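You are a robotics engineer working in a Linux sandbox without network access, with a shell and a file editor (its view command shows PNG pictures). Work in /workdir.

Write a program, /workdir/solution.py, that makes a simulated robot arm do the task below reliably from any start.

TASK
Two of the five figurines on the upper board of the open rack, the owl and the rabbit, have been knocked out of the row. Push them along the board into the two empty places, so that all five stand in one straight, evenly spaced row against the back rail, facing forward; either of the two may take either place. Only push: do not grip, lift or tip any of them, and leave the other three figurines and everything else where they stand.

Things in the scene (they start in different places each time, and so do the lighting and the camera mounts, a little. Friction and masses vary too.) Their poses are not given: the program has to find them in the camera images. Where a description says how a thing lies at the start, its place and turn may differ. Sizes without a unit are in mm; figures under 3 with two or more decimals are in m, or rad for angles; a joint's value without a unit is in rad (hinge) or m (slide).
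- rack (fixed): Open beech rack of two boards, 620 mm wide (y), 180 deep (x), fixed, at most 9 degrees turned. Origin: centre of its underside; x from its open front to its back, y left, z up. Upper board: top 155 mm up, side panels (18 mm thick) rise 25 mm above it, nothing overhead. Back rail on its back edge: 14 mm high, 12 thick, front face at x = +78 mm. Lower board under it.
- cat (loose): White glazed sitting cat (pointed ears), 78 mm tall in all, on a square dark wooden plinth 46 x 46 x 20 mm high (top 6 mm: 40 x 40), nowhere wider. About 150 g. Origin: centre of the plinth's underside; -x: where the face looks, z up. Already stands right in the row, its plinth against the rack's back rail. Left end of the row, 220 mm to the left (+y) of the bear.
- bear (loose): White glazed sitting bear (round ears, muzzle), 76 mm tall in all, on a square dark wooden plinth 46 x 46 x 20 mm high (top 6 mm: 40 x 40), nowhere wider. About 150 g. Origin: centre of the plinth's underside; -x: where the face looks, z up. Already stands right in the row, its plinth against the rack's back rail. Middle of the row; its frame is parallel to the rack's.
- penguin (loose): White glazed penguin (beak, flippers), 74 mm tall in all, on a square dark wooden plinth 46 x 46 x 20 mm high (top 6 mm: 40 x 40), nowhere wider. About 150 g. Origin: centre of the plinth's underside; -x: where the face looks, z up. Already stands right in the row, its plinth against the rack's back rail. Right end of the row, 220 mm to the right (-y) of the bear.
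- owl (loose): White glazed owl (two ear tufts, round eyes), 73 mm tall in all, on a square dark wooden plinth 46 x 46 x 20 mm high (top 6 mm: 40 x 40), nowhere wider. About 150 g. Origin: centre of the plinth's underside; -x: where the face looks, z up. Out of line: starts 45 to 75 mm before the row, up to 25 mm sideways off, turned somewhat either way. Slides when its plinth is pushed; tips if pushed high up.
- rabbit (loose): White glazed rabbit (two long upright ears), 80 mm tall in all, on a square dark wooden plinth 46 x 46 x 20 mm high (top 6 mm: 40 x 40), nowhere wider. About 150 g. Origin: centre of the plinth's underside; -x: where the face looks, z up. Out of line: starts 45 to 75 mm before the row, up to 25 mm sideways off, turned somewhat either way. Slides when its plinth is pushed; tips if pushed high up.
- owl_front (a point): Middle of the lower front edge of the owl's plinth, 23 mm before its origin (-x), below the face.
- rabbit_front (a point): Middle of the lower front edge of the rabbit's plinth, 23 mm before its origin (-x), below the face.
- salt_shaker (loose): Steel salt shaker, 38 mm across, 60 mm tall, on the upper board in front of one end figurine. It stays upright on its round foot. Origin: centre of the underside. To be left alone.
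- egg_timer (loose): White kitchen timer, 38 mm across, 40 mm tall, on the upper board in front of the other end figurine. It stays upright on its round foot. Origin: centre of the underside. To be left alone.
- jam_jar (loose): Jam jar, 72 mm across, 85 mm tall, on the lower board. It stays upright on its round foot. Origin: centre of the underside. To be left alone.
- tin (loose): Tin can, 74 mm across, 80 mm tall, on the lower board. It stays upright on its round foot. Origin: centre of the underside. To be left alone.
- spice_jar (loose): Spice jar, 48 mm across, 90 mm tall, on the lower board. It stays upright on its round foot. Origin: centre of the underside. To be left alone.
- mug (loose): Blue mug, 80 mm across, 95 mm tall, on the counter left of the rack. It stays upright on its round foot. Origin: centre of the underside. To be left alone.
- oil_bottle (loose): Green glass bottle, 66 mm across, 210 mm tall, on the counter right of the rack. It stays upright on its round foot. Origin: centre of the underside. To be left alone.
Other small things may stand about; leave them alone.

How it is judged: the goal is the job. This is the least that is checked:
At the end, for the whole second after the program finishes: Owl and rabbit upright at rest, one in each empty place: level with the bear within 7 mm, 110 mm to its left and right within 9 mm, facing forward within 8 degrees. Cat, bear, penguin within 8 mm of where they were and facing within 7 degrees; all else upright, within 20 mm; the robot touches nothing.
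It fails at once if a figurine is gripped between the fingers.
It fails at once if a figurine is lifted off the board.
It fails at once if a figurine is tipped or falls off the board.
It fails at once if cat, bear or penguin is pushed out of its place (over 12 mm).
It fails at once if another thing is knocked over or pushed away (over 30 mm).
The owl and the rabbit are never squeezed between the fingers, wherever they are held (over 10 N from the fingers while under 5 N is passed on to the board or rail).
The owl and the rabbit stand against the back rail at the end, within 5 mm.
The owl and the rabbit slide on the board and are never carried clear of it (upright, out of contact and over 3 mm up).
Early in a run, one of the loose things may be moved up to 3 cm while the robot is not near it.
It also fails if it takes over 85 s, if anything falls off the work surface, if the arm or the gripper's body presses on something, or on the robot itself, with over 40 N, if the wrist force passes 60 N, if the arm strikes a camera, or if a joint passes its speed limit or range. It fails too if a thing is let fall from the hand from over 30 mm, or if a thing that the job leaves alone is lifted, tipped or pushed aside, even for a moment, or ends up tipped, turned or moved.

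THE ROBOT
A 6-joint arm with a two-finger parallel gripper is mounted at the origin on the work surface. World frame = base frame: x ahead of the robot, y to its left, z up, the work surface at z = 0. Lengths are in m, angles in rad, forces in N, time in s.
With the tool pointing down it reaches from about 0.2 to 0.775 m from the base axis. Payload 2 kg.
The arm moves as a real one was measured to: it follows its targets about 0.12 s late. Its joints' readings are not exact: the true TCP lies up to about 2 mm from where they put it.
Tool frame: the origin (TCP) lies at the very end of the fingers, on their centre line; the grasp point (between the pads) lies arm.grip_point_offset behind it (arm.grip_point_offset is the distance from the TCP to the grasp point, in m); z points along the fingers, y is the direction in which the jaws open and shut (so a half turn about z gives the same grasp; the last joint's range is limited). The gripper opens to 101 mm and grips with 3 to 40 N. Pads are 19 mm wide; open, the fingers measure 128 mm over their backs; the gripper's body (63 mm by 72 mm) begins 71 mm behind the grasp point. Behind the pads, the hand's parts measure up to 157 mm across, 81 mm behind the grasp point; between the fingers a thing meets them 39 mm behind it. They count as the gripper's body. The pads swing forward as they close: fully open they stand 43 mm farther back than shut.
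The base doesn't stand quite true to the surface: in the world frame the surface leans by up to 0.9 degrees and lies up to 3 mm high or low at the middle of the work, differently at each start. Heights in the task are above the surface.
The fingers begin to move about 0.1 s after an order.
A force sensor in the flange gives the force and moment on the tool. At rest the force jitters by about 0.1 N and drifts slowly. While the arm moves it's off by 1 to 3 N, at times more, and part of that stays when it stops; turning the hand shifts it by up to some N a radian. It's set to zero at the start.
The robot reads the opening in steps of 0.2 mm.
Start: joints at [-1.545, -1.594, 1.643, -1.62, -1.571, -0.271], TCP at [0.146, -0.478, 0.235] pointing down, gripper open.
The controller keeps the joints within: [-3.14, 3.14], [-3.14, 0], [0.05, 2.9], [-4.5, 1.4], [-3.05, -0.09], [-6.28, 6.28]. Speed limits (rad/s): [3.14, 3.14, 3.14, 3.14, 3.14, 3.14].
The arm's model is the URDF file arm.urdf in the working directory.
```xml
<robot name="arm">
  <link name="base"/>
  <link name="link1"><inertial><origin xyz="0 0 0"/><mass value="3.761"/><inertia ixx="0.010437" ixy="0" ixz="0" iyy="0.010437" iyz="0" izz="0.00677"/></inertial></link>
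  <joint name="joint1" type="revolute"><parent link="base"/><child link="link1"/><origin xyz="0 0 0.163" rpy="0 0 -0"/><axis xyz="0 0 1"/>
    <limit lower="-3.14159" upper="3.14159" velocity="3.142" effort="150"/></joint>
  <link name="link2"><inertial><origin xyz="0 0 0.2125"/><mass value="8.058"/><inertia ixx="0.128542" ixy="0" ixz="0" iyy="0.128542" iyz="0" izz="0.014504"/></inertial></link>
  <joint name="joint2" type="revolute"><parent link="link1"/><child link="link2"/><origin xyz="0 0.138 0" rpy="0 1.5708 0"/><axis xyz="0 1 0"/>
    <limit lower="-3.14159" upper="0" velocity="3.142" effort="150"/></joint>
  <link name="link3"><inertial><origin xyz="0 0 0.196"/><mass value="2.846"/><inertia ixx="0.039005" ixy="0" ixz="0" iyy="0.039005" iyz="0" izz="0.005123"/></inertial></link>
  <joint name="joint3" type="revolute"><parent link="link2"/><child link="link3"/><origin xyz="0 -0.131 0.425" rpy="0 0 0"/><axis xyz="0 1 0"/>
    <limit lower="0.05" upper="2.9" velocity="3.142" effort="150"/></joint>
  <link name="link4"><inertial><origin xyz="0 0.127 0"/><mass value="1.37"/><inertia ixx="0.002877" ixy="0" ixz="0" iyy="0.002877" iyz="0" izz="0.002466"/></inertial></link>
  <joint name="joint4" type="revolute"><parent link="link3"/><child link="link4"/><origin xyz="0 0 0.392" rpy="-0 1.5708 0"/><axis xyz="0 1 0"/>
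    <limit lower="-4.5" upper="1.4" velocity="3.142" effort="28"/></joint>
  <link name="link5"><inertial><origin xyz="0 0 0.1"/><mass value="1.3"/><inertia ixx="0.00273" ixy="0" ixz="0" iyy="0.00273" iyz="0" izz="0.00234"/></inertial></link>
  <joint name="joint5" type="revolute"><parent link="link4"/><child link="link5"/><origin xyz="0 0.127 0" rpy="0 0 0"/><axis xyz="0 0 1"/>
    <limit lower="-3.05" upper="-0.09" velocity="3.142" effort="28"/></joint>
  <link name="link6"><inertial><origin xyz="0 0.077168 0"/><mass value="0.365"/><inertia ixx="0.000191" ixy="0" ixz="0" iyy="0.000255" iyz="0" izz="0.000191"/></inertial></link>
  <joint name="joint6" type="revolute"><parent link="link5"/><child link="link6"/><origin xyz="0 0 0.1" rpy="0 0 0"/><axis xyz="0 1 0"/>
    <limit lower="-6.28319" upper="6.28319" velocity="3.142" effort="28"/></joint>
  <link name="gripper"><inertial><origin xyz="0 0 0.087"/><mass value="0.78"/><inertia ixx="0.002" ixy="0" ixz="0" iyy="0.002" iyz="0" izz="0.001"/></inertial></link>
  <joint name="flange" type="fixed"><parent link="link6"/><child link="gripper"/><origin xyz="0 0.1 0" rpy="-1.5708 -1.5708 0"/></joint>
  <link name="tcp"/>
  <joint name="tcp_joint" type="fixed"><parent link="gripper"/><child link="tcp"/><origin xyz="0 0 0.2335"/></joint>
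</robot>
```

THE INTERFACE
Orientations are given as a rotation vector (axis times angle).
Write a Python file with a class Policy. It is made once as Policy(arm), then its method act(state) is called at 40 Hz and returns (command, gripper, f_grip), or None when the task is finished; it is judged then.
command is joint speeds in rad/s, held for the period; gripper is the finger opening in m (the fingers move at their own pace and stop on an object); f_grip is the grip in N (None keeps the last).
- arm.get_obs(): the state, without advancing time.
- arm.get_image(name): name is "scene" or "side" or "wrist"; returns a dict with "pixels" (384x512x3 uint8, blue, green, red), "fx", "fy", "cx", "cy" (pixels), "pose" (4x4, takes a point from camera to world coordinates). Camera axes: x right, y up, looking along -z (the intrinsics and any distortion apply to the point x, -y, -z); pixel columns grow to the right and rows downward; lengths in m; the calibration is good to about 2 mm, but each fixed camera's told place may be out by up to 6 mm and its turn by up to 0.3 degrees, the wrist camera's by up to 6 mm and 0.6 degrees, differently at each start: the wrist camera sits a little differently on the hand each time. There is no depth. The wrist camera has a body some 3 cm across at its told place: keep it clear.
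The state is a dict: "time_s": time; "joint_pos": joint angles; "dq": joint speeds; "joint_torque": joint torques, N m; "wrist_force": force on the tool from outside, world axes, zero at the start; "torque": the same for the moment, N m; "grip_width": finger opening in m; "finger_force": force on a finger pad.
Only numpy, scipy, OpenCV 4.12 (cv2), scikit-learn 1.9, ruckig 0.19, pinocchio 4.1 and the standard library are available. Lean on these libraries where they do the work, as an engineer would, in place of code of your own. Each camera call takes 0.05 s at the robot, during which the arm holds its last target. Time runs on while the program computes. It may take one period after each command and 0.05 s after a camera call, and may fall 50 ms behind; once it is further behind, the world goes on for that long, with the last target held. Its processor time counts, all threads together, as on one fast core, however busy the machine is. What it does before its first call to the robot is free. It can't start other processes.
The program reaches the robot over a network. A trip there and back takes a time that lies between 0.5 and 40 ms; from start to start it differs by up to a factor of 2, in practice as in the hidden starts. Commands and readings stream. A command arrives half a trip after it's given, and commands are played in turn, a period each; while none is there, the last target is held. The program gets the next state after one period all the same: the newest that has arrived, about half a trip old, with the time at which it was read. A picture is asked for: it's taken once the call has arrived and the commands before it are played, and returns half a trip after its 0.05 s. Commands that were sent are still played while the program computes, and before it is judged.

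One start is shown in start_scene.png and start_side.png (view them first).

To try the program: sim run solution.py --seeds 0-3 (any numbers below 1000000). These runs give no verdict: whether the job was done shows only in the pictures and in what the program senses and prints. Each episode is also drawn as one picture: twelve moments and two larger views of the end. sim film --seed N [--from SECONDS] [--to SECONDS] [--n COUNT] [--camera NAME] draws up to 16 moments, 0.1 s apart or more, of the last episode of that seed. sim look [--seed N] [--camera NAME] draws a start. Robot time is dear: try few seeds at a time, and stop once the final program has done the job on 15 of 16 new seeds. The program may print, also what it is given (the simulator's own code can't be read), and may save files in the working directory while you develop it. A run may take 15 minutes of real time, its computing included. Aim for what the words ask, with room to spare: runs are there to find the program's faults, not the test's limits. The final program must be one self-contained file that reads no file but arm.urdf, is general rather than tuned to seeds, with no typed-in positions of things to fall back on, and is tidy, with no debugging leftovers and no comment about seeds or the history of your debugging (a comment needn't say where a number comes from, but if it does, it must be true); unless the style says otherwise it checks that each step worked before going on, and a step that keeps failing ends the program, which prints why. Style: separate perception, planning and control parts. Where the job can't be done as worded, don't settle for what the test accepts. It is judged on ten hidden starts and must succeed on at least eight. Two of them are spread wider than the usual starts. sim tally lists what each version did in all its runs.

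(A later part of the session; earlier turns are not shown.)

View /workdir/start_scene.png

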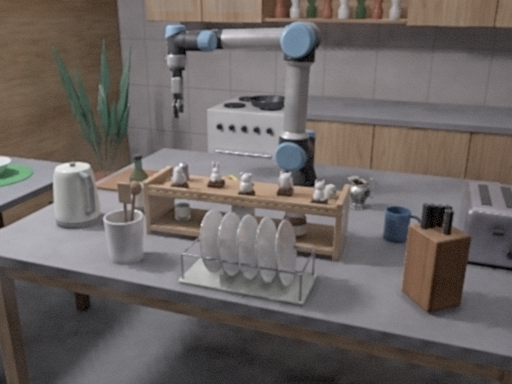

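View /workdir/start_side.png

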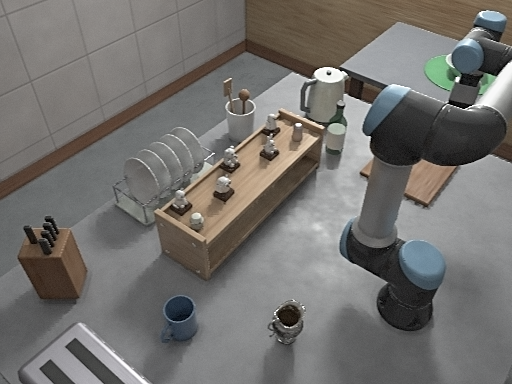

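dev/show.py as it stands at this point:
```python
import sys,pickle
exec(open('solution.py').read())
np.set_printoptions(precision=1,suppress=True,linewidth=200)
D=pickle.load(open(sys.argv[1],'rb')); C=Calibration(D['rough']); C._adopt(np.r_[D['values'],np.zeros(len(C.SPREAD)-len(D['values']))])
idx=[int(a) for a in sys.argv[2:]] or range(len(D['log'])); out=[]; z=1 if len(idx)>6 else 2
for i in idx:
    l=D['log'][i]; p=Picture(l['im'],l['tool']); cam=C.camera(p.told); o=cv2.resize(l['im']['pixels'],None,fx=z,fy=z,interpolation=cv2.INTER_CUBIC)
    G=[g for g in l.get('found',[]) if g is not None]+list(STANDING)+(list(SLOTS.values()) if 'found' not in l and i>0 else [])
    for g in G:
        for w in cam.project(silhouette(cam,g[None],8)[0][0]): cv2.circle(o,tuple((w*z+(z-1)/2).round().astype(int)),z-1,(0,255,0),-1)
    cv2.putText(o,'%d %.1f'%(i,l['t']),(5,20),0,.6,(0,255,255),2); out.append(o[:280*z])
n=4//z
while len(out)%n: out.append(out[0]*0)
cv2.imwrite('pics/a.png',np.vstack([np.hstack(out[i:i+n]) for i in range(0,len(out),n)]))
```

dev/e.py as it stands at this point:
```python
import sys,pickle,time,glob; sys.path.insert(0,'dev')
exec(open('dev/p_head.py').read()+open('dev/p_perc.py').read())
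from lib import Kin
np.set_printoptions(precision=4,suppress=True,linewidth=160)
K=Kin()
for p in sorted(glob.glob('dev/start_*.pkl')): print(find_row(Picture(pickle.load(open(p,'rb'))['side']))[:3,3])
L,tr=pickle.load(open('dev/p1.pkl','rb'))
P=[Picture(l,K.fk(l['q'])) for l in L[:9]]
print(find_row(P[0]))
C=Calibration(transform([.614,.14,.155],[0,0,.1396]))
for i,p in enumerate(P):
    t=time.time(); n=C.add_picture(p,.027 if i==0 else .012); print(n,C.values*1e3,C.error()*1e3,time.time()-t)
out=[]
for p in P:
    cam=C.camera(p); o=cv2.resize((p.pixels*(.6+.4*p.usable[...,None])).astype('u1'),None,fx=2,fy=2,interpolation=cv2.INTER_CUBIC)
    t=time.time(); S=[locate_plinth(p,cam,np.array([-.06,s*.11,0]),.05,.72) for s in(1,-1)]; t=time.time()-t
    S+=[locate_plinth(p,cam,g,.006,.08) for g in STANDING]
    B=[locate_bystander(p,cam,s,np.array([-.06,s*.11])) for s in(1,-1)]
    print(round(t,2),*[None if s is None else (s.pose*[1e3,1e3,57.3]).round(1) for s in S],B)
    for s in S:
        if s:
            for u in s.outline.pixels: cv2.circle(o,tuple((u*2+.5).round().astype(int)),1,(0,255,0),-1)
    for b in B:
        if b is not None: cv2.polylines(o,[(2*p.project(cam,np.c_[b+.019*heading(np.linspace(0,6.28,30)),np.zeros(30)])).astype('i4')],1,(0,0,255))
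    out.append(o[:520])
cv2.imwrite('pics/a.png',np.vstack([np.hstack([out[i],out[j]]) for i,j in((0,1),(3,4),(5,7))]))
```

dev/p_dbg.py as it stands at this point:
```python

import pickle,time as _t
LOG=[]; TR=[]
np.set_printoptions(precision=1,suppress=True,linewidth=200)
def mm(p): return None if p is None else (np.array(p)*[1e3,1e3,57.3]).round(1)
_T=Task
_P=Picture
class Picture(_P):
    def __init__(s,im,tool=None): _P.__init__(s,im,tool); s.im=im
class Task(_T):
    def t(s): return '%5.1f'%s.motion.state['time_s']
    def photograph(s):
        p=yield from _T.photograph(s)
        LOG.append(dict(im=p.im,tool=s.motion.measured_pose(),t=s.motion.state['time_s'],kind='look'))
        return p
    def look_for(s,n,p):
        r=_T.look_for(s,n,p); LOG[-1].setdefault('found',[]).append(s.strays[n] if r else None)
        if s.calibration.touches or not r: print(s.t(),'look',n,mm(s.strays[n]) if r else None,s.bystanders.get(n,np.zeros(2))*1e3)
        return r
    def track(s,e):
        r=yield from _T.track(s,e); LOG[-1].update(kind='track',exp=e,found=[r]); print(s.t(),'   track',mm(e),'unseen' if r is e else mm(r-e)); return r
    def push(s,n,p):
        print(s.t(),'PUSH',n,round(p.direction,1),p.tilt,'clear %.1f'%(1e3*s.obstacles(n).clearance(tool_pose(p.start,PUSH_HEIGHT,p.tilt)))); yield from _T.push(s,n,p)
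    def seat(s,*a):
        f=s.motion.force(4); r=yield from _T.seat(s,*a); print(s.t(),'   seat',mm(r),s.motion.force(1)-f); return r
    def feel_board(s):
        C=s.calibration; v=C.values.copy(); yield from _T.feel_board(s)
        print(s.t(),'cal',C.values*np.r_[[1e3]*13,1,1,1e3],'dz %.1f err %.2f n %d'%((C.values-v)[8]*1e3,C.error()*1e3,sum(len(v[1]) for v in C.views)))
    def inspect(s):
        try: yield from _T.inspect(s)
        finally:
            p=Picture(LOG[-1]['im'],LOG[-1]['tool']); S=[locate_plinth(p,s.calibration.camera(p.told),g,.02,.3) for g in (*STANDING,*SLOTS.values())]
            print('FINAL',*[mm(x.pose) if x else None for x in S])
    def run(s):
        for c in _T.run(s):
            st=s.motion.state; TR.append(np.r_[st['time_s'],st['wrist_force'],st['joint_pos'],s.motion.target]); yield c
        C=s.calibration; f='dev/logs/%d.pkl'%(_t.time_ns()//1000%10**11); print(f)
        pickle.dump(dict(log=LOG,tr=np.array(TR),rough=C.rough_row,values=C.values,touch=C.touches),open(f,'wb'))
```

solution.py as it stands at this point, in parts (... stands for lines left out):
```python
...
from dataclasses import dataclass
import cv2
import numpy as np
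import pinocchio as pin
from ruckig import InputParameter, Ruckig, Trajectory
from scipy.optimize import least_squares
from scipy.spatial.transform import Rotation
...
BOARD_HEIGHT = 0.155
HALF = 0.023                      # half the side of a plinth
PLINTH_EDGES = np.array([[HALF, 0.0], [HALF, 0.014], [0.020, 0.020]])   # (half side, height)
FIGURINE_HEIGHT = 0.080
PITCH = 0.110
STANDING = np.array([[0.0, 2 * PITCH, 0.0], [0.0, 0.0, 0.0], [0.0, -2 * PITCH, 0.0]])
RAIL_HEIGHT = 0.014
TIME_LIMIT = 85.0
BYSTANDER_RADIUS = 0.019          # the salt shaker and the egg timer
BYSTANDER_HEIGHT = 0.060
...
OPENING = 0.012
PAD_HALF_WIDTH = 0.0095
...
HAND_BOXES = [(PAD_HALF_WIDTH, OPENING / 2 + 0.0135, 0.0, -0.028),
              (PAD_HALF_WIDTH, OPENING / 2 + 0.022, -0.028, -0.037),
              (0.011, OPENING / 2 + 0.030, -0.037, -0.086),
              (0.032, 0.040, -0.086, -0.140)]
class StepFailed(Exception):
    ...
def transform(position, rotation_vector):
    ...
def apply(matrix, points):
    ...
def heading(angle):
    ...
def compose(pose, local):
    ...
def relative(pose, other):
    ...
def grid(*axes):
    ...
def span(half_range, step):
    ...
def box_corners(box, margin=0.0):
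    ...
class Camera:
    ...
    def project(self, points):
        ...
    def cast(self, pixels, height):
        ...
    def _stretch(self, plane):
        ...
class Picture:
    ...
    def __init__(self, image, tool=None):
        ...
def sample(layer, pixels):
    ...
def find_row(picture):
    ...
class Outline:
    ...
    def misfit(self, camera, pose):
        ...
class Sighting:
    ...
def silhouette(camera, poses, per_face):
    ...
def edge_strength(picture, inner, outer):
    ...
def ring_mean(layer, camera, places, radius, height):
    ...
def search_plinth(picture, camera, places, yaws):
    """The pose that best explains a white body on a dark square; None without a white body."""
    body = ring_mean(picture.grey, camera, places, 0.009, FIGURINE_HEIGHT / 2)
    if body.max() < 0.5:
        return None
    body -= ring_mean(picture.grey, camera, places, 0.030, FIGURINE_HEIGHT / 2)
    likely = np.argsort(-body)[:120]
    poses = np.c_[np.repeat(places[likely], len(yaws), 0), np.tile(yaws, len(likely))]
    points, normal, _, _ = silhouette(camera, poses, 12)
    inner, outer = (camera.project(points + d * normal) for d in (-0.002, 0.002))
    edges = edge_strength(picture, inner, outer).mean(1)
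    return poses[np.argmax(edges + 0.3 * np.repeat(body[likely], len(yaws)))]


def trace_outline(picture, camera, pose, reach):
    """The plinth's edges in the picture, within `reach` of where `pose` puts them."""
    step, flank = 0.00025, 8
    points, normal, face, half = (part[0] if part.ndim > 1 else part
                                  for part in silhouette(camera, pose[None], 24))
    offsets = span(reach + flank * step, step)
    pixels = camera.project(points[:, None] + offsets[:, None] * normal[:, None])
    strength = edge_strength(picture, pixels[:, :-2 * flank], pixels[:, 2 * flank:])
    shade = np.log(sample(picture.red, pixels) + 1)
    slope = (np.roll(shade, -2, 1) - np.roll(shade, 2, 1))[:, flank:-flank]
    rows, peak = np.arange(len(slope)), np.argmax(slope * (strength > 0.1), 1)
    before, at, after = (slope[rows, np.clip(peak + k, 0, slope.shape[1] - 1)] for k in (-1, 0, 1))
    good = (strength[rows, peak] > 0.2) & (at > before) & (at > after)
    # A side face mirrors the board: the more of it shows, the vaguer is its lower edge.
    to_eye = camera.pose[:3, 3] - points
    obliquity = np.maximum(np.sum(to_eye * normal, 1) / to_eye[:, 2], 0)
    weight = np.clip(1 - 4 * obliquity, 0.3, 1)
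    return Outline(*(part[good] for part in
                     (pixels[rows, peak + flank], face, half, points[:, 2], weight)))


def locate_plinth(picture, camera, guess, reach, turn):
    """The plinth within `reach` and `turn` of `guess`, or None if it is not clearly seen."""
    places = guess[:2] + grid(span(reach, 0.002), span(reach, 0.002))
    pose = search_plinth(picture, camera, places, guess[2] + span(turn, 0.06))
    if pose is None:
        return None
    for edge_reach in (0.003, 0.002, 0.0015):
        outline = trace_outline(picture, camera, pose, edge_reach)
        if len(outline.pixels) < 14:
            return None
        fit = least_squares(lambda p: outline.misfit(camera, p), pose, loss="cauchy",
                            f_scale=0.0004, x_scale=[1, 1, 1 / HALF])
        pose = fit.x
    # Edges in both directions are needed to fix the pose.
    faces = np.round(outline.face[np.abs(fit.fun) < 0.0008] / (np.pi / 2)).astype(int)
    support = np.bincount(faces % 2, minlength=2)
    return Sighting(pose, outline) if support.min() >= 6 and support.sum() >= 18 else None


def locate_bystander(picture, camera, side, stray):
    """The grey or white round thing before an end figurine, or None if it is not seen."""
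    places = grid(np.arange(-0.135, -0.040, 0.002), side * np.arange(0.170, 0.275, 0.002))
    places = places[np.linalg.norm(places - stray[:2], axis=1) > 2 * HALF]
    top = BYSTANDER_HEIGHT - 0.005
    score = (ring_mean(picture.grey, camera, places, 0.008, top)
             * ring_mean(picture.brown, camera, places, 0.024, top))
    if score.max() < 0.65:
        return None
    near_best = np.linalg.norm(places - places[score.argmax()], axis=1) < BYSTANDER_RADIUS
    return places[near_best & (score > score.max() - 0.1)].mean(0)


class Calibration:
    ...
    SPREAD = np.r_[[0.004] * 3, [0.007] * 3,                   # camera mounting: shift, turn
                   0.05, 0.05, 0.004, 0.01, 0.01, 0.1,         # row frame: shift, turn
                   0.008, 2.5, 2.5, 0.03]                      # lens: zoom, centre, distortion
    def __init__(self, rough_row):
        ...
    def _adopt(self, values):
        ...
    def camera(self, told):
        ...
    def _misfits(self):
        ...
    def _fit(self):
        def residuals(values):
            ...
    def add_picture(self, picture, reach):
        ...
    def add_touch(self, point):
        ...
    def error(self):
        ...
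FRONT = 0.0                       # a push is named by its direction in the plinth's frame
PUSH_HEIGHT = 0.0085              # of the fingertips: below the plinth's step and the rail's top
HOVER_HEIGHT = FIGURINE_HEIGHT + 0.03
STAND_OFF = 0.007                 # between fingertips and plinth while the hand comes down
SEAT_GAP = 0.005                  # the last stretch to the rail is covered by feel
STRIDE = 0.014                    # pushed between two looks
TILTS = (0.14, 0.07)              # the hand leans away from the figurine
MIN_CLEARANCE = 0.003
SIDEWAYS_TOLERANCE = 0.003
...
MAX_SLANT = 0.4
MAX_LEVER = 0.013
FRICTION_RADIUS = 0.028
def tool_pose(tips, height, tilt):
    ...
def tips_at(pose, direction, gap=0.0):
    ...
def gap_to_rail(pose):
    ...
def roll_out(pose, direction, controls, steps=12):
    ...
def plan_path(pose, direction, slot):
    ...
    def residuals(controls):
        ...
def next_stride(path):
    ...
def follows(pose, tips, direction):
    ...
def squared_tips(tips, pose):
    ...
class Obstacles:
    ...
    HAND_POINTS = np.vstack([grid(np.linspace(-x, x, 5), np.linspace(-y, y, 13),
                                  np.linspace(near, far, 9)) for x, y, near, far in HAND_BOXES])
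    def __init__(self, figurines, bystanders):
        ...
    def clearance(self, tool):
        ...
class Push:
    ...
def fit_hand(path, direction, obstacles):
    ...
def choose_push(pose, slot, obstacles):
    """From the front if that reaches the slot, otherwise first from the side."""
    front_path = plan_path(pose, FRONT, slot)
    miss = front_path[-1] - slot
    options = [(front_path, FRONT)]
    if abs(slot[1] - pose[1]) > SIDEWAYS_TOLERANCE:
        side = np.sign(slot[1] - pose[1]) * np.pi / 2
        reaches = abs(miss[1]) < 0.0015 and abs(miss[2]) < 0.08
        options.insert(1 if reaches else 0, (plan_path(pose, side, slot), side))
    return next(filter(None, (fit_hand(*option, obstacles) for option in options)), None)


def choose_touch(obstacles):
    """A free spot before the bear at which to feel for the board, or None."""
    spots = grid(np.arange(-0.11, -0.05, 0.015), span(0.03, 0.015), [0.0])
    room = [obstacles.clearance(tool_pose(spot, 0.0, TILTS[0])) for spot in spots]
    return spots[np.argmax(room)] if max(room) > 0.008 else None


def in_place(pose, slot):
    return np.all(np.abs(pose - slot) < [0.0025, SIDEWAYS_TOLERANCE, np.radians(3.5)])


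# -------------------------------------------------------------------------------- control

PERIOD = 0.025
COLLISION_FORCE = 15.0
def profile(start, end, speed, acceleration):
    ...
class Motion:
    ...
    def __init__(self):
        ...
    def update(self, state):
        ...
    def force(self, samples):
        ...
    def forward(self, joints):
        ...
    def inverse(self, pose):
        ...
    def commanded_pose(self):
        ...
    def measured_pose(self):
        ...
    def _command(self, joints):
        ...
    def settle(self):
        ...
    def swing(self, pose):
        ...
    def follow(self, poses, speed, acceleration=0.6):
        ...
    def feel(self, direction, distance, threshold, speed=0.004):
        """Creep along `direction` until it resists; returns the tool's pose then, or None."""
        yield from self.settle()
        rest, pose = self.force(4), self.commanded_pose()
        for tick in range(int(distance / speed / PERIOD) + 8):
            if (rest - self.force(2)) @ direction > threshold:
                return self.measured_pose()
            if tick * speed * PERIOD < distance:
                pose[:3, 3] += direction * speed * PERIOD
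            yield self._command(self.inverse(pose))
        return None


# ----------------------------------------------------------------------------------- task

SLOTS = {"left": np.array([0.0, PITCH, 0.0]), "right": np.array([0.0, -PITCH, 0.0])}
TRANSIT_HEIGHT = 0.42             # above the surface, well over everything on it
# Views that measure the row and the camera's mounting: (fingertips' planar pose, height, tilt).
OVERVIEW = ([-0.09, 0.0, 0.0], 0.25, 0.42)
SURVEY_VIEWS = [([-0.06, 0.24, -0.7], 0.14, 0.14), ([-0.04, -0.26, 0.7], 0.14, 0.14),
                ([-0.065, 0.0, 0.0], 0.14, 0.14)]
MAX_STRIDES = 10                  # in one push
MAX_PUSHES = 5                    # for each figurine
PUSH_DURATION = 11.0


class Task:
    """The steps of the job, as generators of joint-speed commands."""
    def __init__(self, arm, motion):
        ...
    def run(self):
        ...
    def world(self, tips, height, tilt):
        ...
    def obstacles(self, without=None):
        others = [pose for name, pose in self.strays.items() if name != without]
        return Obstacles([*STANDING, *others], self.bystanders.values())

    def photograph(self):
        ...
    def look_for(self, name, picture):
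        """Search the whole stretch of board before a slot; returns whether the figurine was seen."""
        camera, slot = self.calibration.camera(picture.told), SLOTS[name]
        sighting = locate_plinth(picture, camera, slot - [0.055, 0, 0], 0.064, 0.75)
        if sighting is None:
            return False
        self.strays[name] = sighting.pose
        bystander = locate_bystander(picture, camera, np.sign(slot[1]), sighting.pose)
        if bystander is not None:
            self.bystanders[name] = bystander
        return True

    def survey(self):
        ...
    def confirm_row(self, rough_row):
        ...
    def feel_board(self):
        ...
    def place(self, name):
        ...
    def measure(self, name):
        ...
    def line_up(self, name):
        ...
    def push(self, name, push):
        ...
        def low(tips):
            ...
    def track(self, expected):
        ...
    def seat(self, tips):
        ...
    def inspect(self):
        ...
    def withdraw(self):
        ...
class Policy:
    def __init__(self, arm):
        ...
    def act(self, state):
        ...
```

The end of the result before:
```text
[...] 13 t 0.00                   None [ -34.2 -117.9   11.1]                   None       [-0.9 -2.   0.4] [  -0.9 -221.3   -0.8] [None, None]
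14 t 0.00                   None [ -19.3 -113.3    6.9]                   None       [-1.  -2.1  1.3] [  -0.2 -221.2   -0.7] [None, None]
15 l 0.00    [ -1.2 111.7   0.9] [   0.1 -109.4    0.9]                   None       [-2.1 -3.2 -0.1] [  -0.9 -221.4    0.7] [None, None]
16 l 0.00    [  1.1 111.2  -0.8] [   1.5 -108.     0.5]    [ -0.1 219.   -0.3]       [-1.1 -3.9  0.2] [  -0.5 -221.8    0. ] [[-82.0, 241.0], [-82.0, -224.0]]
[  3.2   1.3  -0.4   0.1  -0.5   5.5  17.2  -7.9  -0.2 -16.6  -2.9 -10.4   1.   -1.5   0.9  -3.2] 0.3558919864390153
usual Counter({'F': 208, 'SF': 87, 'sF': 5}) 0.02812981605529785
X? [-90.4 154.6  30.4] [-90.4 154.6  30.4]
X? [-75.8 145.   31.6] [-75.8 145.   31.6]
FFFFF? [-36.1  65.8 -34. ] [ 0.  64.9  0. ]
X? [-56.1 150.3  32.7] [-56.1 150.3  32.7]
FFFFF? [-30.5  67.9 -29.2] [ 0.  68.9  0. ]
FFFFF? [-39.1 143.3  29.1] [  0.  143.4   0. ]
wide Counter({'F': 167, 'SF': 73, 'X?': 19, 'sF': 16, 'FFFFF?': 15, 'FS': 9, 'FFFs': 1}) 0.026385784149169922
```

```bash
cd /workdir; python - <<'E'
def rep(s,a,b):
    assert a in s,a
    return s.replace(a,b)
p=open('dev/p_perc.py').read()
p=rep(p,"np.clip(1 - 4 * obliquity, 0.3, 1)","np.clip(1 - 3 * obliquity, 0.45, 1)")
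p=rep(p,'''def locate_bystander(picture, camera, side, stray):
    """The grey or white round thing before an end figurine, or None if it is not seen."""''','''def locate_bystander(picture, camera, side, stray, before):
    """Where the shaker or timer at one end stands; `before`, the last estimate, if not seen.

    Its grey top is at one of two heights, so a picture only gives a stretch of a ray.
    The point of that stretch nearest to the last estimate is taken.
    """''')
p=rep(p,'''        return None
    near_best''','''        return before
    near_best''')
p=rep(p,"    return places[near_best & (score > score.max() - 0.1)].mean(0)\n",'''    high = places[near_best & (score > score.max() - 0.1)].mean(0)
    if before is None:
        return high
    drop = (high - camera.pose[:2, 3]) * 0.025 / (camera.pose[2, 3] - top)
    return high + drop * np.clip((before - high) @ drop / (drop @ drop + 1e-12), 0, 1)
''')
open('dev/p_perc.py','w').write(p)
r=open('dev/p_rest.py').read()
r=rep(r,'''        sighting = locate_plinth(picture, camera, slot - [0.055, 0, 0], 0.064, 0.75)
        if sighting is None:
            return False
        self.strays[name] = sighting.pose
        bystander = locate_bystander(picture, camera, np.sign(slot[1]), sighting.pose)
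        if bystander is not None:
            self.bystanders[name] = bystander
        return True
''','''        sighting = locate_plinth(picture, camera, slot - [0.055, 0, 0], 0.064, 0.75)
        if sighting is not None:
            self.strays[name] = sighting.pose
        self.bystanders[name] = locate_bystander(
            picture, camera, np.sign(slot[1]), self.strays.get(name, slot), self.bystanders.get(name))
        return sighting is not None
''')
r=rep(r,"Obstacles([*STANDING, *others], self.bystanders.values())","Obstacles([*STANDING, *others], [b for b in self.bystanders.values() if b is not None])")
a=r.index("SURVEY_VIEWS ="); b=r.index("MAX_STRIDES =")
r=r[:a]+'''SURVEY_VIEWS = [(tips, 0.13, TILTS[0]) for tips in (
    [-0.10, -0.255, 0.0], [-0.01, -0.06, 1.1], [-0.05, 0.045, -1.1],
    [-0.10, 0.215, 0.0], [-0.075, -0.01, 0.0])]
'''+r[b:]
r=rep(r,'''    options = [(front_path, FRONT)]
''','''    options = [] if seated(pose) else [(front_path, FRONT)]
''')
r=rep(r,'''def in_place(pose, slot):
    return np.all(np.abs(pose - slot) < [0.0025, SIDEWAYS_TOLERANCE, np.radians(3.5)])
''','''def seated(pose):
    return abs(pose[0]) < 0.0025 and abs(pose[2]) < np.radians(3.5)


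def in_place(pose, slot):
    return seated(pose) and abs(pose[1] - slot[1]) <= SIDEWAYS_TOLERANCE
''')
open('dev/p_rest.py','w').write(r)
d=open('dev/p_dbg.py').read()
a=d.index("        if s.calibration.touches or not r"); b=d.index("        return r\n    def track")
d=d[:a]+"        b=s.bystanders.get(n)\n        if s.calibration.touches or (r and len(LOG) in(1,2,5,6)): print(s.t(),'look',n,mm(s.strays[n]) if r else None,None if b is None else b*1e3)\n"+d[b:]
open('dev/p_dbg.py','w').write(d)
E
mkdir -p dev/old; mv dev/logs/* dev/old; cat dev/p_head.py dev/p_perc.py dev/p_rest.py > solution.py; cat solution.py dev/p_dbg.py > dev/dbg.py; sim run dev/dbg.py --seeds 2-5
```

```text
seed 2: ran (40.77 s, 0.96 s of it while the program computed)
  peaks (forces smoothed over 0.04 s; joint_speed as a share of its limit): {'wrist_N': 7.71, 'joint_speed': 0.41}
  printed:
      2.7 look left [-56.3 106.6  -3.1] [-73.9 223.8]
      2.7 look right [ -54.8 -115.2   21.9] [ -80.2 -238.5]
      4.3 look right [ -54.6 -115.5   23.4] [ -80. -240.]
     10.4 look left [-55.6 106.3  -7.1] [-70.8 241.9]
     11.8 look left [-56.6 109.9  -7.7] [-69.1 223. ]
     11.8 look right [ -55.8 -118.    32.8] [ -80. -240.]
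     16.6 cal [ -0.    4.8   1.5   0.6   1.1   8.1   5.2 -11.8   0.2  10.7  -7.5   7.8   4.4   1.3  -1.   -1.4] dz -1.3 err 0.29 n 10
     17.9 look left [-56.  106.3  -7.2] [-65.6 226.5]
     18.2 PUSH left 0.0 0.14 clear 55.1
     20.5    track [-39.  106.   -1.6] [ 0.1 -0.1  1.6]
     21.5    track [-24.8 107.3   1.3] [-0.7  0.1 -0.9]
     22.5    track [-10.1 109.3   0.5] [ 0.7 -0.   0.1]
     25.0    seat [-23.  109.9   0. ] [-4.   0.5  1.9]
     26.5 look left [ -0.4 110.7   0.3] [-61.4 230.7]
     28.6 look right [ -55.6 -116.2   24.9] [ -80. -240.]
     29.1 PUSH right 0.0 0.14 clear 39.4
     31.6    track [ -39.4 -110.7   12.8] [-0.2 -0.4  1.9]
     32.7    track [ -25.3 -109.1    6.5] unseen
     33.8    track [ -10.1 -109.4    1.1] unseen
     36.4    seat [ -22.9 -109.9    0. ] [-3.3  1.   1.8]
     37.9 look right [  -0.3 -108.9    0.3] [ -80. -240.]
    All five figurines stand in the row.
    FINAL [ -0.4 220.8   0.1] [-0.1 -0.5  0.7] [  -0.  -220.2    0.1] [  0.9 109.1  -1.9] [   0.3 -111.6    0.9]
    dev/logs/14025951279.pkl
seed 3: ran (43.52 s, 0.83 s of it while the program computed)
  peaks (forces smoothed over 0.04 s; joint_speed as a share of its limit): {'wrist_N': 7.51, 'joint_speed': 0.41}
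  printed:
      2.8 look left [-57.7 124.8 -10.9] [-84.7 218.1]
      2.8 look right [-54.4 -99.7 -31.7] [ -81.8 -236.8]
      4.3 look right [-56.2 -94.5 -24.8] [ -82. -239.]
     10.4 look left [-58.3 122.3 -11.7] [-83.2 237.4]
     11.8 look left [-57.  126.1 -10.6] [-80.3 219.1]
     11.8 look right [ -56.4 -100.8  -25.7] [ -82. -239.]
     16.7 cal [ 0.7  0.3 -1.9  2.3 -0.3  2.2  4.1 -6.4 -1.8 11.2 -7.8 -9.3  7.5  0.3 -0.3  1.8] dz -1.5 err 0.33 n 10
     18.0 look left [-58.3 122.2 -10.8] [-76.2 224.2]
     18.4 PUSH left 0.0 0.14 clear 34.6
     20.7    track [-40.7 117.5  -9.1] [ 0.3 -0.5  0.3]
     21.7    track [-25.8 113.6  -6. ] [ 1.8 -1.6  5.8]
     23.3 look left [-25.  114.   -5.2] [-74.5 225.6]
     23.9 look left [-25.1 114.   -6.5] [-74.7 225.5]
     24.2 PUSH left 0.0 0.14 clear 42.3
     26.4    track [-10.1 110.8  -1.9] [ 0.5 -0.5  0.2]
     28.9    seat [-22.9 110.    0. ] [-3.5 -0.   2.5]
     30.4 look left [ -0.3 110.5  -0. ] [-73.9 226.3]
     32.1 look right [ -57.  -100.8  -25.5] [ -82.6 -238.7]
     32.3 PUSH right 0.0 0.14 clear 49.0
     34.8    track [ -40.4 -107.2  -14. ] [-0.3  0.2  0.2]
     35.9    track [ -26.  -109.6   -6.7] [ 0.  -0.   0.6]
     36.9    track [ -10.2 -110.2   -1.2] [ 0.1  0.  -0.3]
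     39.2    seat [ -23.  -110.1    0. ] [-3.1  0.6  2.2]
     40.8 look right [  -0.4 -109.7   -0.2] [ -82.6 -238.7]
    All five figurines stand in the row.
    FINAL [ -0.5 221.3   0.4] [-0.1  0.4  0.4] [   0.4 -221.     0.5] [  0.9 112.   -2.5] [   0.1 -109.5    0. ]
    dev/logs/14027284639.pkl
seed 4: ran (47.44 s, 0.72 s of it while the program computed)
  peaks (forces smoothed over 0.04 s; joint_speed as a share of its limit): {'wrist_N': 7.14, 'joint_speed': 0.69}
  printed:
      3.0 look left [-50.2 134.2   9.7] [-78.9 217.6]
      3.0 look right [ -47.  -125.8   23.5] [ -80.6 -236.2]
      4.5 look right [ -48.6 -121.7   23.8] [ -80.4 -237.3]
     10.4 look left [-51.2 135.1  10. ] [-75.5 236.4]
     11.8 look left [-51.2 133.3   9.9] [-73.8 219.8]
     11.8 look right [ -47.6 -126.4   23.1] [ -80.4 -237.3]
     15.4 cal [ 0.8 -2.1  2.4  2.5  1.8 -1.4 14.8 -6.4  2.4  1.1  4.8  6.5 -1.8  0.1 -0.4  2.9] dz 2.0 err 0.22 n 10
     17.2 look left [-51.9 134.3  11.2] [-73.8 219.8]
     17.5 PUSH left -1.6 0.14 clear 6.5
     19.7    track [-50.1 120.2   4.5] [-0.4  0.2  0.9]
     22.0 look left [-48.5 108.4   0.7] [-73.8 219.8]
     23.6 look left [-48.6 109.    1.6] [-69.2 222.2]
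     23.9 PUSH left 0.0 0.14 clear 50.7
     26.0    track [-34.1 109.5   1.1] [-0.2 -0.2  0.5]
     27.0    track [-19.6 109.8   0.8] [0. 0. 0.]
     29.6    seat [-23.1 110.    0. ] [-3.   0.3  1.6]
     31.1 look left [  0.5 110.5   0.1] [-66.6 224.9]
     33.1 look right [ -48.  -126.5   24.3] [ -80.4 -237.3]
     33.5 PUSH right 0.0 0.14 clear 27.9
     35.8    track [ -34.4 -119.2   17.1] [ 4.5  1.5 -0.1]
     37.4 look right [ -33.6 -118.9   18. ] [ -80.4 -237.3]
     37.9 look right [ -33.7 -118.9   16.8] [ -80.4 -237.3]
     38.2 PUSH right 0.0 0.14 clear 33.7
     40.5    track [ -19.6 -113.5    8.8] [ 0.4 -0.3  0.3]
     43.1    seat [ -23.2 -110.     0. ] [-3.5  0.9  2.1]
     44.7 look right [   0.1 -109.8    0.8] [ -80.4 -237.3]
    All five figurines stand in the row.
    FINAL [ -0.1 220.7  -0.5] [ 0.7  0.5 -0.5] [   0.6 -220.4    1.2] [  0.1 110.9   1.6] [   0.7 -109.9    0.3]
    dev/logs/14035208419.pkl
seed 5: ran (44.0 s, 0.82 s of it while the program computed)
  peaks (forces smoothed over 0.04 s; joint_speed as a share of its limit): {'wrist_N': 6.82, 'joint_speed': 0.7}
  printed:
      2.7 look left [-45.1 131.9   2.6] [-73.1 231.2]
      2.7 look right [ -60.  -101.2   -5.4] [ -88. -213.]
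      4.1 look right [ -61.1 -102.7   -5.8] [ -84.  -237.1]
     10.2 look left [-46.8 129.3   2.3] [-73.3 234.8]
     11.5 look left [-46.  130.5   3.8] [-73.3 234.8]
     11.5 look right [ -61.6 -101.8   -5.9] [ -84.  -237.1]
     15.6 cal [ -1.6  -3.5   1.2   0.6  -2.7   3.8  13.  -16.6  -0.7   5.1  -4.8   4.1   4.9   1.3  -1.7   6.2] dz 0.7 err 0.42 n 10
     17.1 look left [-46.2 130.8   2.4] [-73.3 234.8]
     17.5 PUSH left -1.6 0.14 clear 6.3
     19.6    track [-45.8 115.2   0.7] [-0.6  0.2  0.4]
     21.8 look left [-45.6 110.3   0.5] [-73.3 234.8]
     23.4 look left [-46.  109.3  -0.4] [-73.9 234.5]
     23.7 PUSH left 0.0 0.14 clear 56.4
     25.9    track [-28.9 109.5   0.1] [ 0.1 -0.3 -0.3]
     27.0    track [-13.  109.7   0.1] [0.1 0.  0.2]
     29.2    seat [-22.8 110.    0. ] [-3.8  0.6  1.8]
     30.8 look left [ -0.1 109.5  -0. ] [-73.8 234.6]
     32.6 look right [ -60.6 -101.6   -5.8] [ -83.8 -231. ]
     32.9 PUSH right 0.0 0.14 clear 65.5
     35.0    track [ -46.8 -103.8   -5.8] [0.2 0.1 0.1]
     36.0    track [ -32.8 -106.    -4.8] [ 0.  -0.2  0.1]
     37.1    track [ -16.6 -108.6   -2.5] [-0.   0.1 -0. ]
     39.6    seat [ -22.5 -110.     0. ] [-3.5  0.4  1. ]
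     41.2 look right [   0.1 -109.7    0.2] [ -72. -231.]
    All five figurines stand in the row.
    FINAL [  0.2 221.1   0.4] [-0.4  0.1 -0.6] [  -0.2 -219.4    2.5] [  2.1 111.9  -0.5] [   1.4 -110.8   -0.2]
    dev/logs/14029631139.pkl
seed 2 drawn, picture: /workdir/pics/film_13_2.png
seed 3 drawn, picture: /workdir/pics/film_13_3.png
seed 4 drawn, picture: /workdir/pics/film_13_4.png
seed 5 drawn, picture: /workdir/pics/film_13_5.png
4 run
```

```bash
cd /workdir; python dev/show.py dev/logs/14025951279.pkl 12 13 14 15; mv pics/a.png pics/b.png; python dev/show.py dev/logs/14027284639.pkl 7 8; mv pics/a.png pics/c.png;  python dev/show.py dev/logs/14035208419.pkl 7 14; python -c "
import cv2,numpy as np
cv2.imwrite('pics/a.png',np.vstack([cv2.imread('pics/%s.png'%n) for n in 'bca']))"
```

View /workdir/pics/a.png

View /workdir/pics/film_13_4.png

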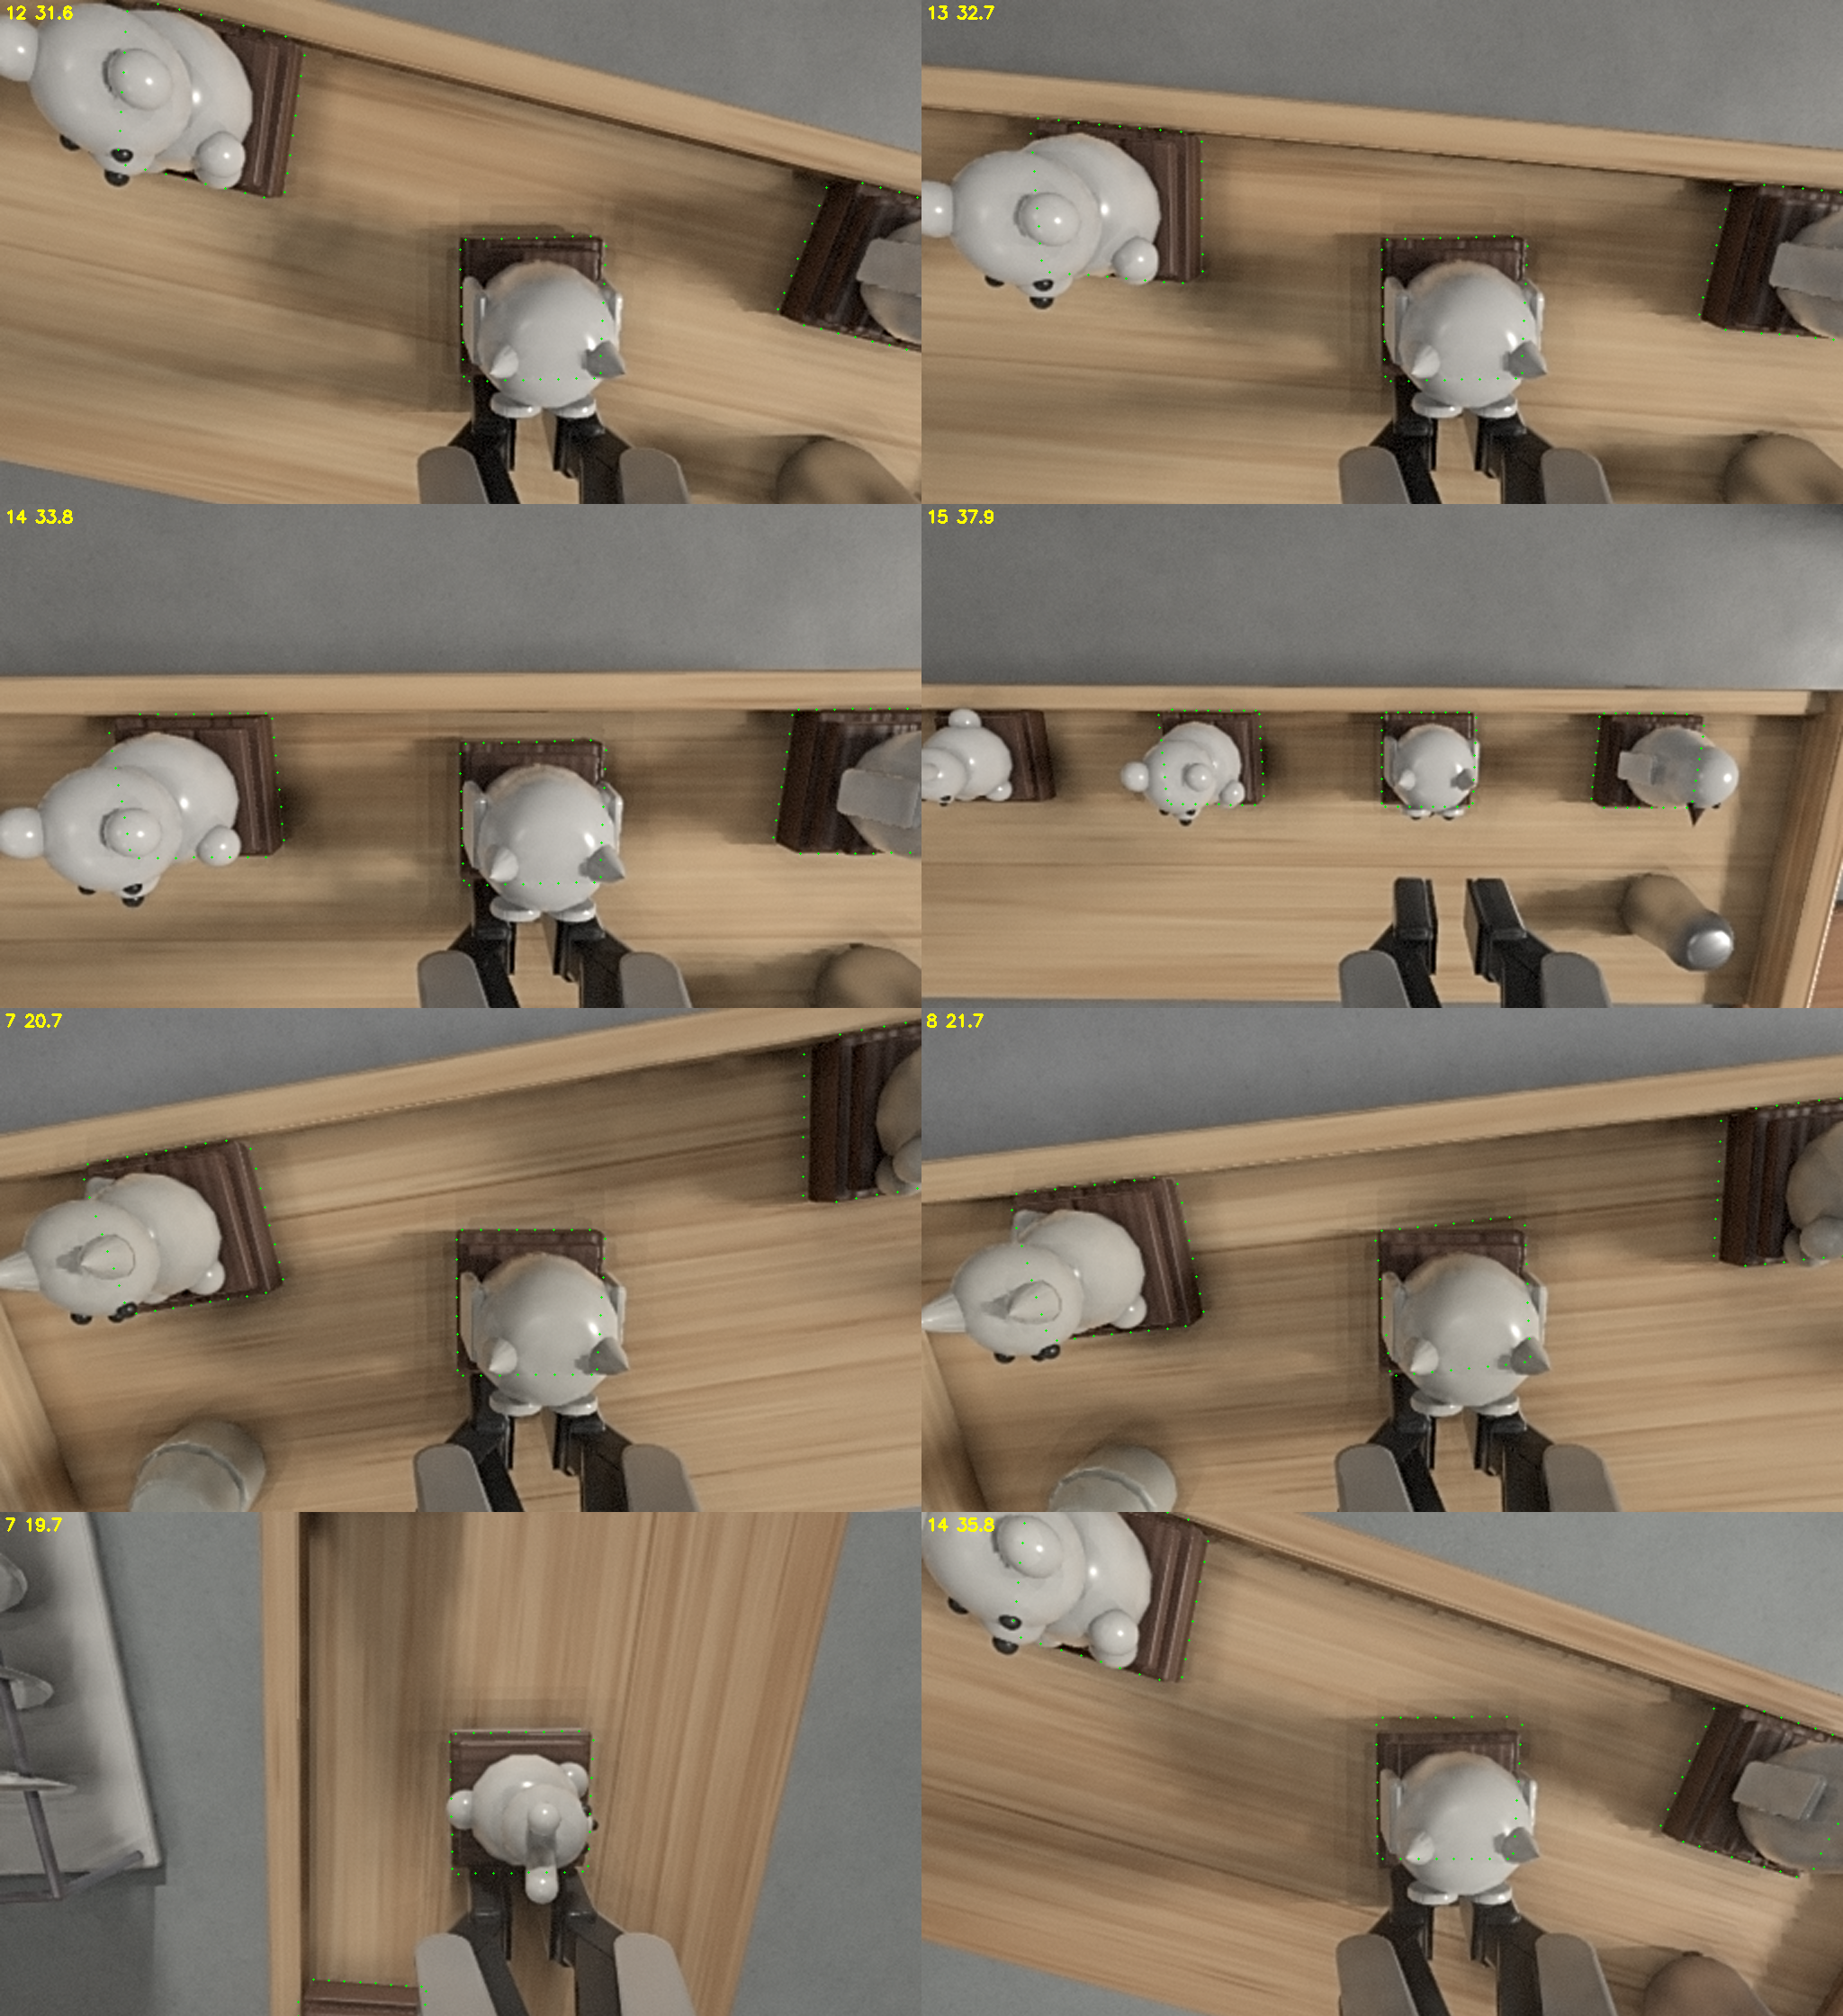

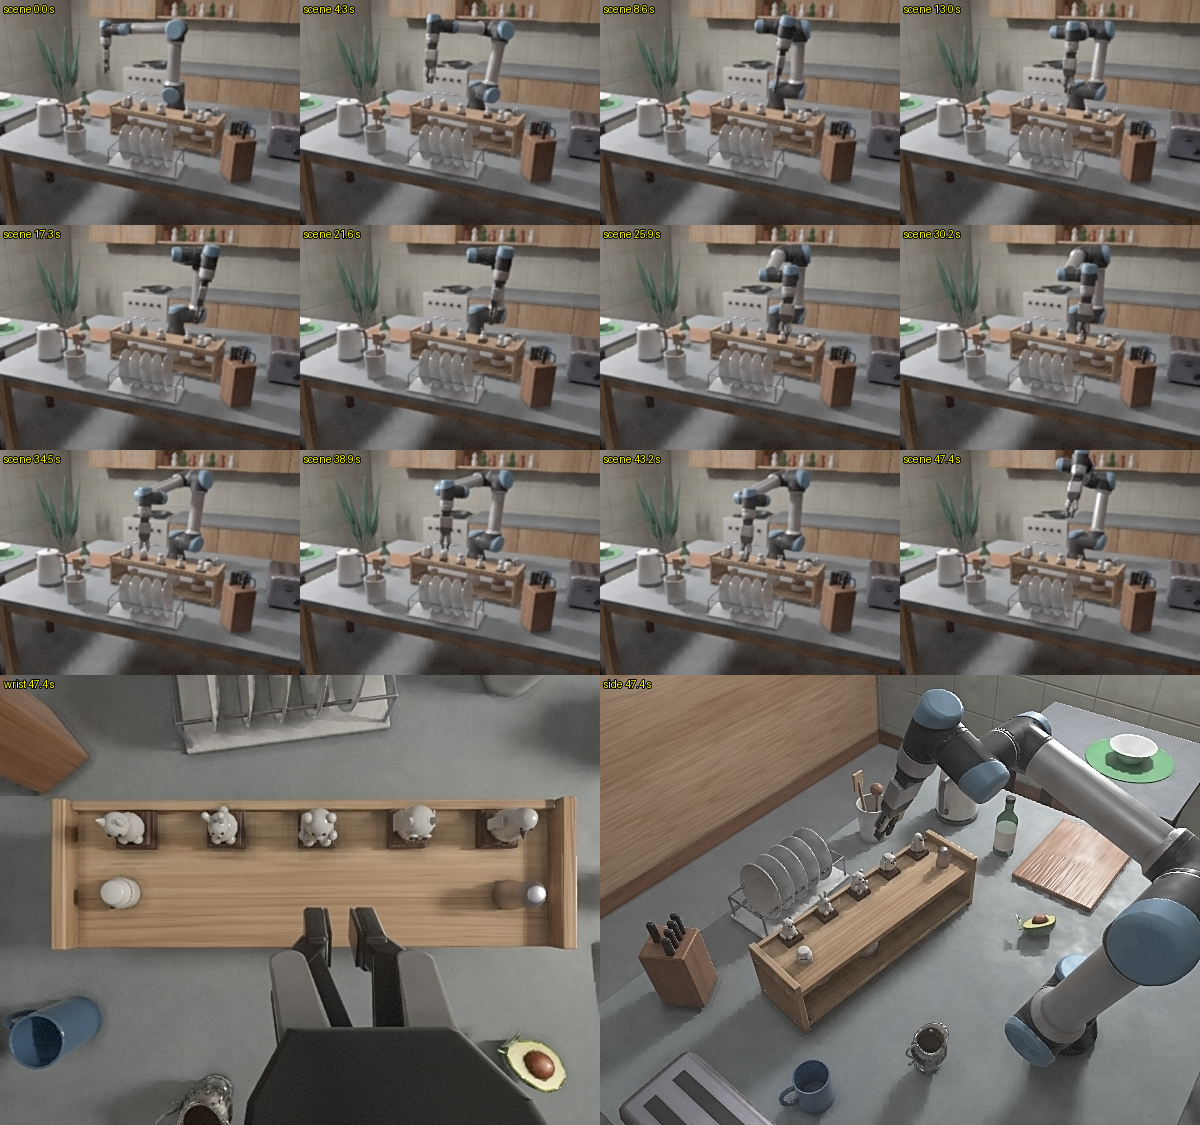

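```bash
cd /workdir; cat > dev/h.py <<'E'
import sys,pickle,glob
exec(open('solution.py').read())
np.set_printoptions(precision=2,suppress=True,linewidth=220)
for f in sorted(glob.glob('dev/logs/*.pkl')):
    D=pickle.load(open(f,'rb')); C=Calibration(D['rough']); C._adopt(D['values']); A=[];B=[];W=[]
    for l in D['log']:
        if l['kind']!='track': continue
        p=Picture(l['im'],l['tool']); cam=C.camera(p.told)
        b,_,r=cv2.split(cv2.GaussianBlur(l['im']['pixels'].astype('f4'),(0,0),.7)+4); w=(r-b)/(r+b); lev=r/(np.sum(r*p.brown)/p.brown.sum())
        e=l['exp']; d=cam.pose[:2,3]-e[:2]; ang=e[2]+np.round((np.arctan2(-l['tool'][1,1]*0+l['tool'][1,0],l['tool'][0,0])-e[2])/1.57)*1.57
        for L,pts,z in((A,[compose(np.r_[e[:2],ang],[.0205,y,0])[:2] for y in(-.018,-.014,.014,.018)],.014),(B,[e[:2]+.012*heading(a) for a in range(6)],.05),(W,[compose(np.r_[e[:2],ang],[.0255,y,0])[:2] for y in(-.018,-.014,.014,.018)],.0)):
            px=cam.project(np.c_[pts,np.full(len(pts),z)])[None]; L+=list(zip(sample(w,px)[0],sample(lev.astype('f4'),px)[0]))
    print(f,*[n+' warm %s lev %s'%tuple(np.percentile(L,[5,50,95],axis=0).T) for n,L in(('plinth',A),('white',B),('wood',W))])
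E
python dev/h.py
```

```text
dev/logs/14025951279.pkl plinth warm [0.19 0.21 0.24] lev [0.36 0.46 0.56] white warm [0.01 0.03 0.08] lev [0.82 1.15 1.63] wood warm [0.19 0.22 0.26] lev [0.61 0.89 1.01]
dev/logs/14027284639.pkl plinth warm [0.19 0.22 0.24] lev [0.42 0.55 0.6 ] white warm [0.04 0.05 0.1 ] lev [0.79 1.07 1.46] wood warm [0.2  0.22 0.28] lev [0.57 0.87 1.06]
dev/logs/14029631139.pkl plinth warm [0.11 0.2  0.23] lev [0.43 0.48 0.77] white warm [0.02 0.03 0.09] lev [0.85 1.17 1.61] wood warm [0.2  0.21 0.23] lev [0.59 0.68 0.9 ]
dev/logs/14035208419.pkl plinth warm [0.14 0.18 0.2 ] lev [0.46 0.56 0.84] white warm [0.02 0.04 0.1 ] lev [0.79 1.15 1.53] wood warm [0.19 0.21 0.24] lev [0.62 0.81 0.96]
```

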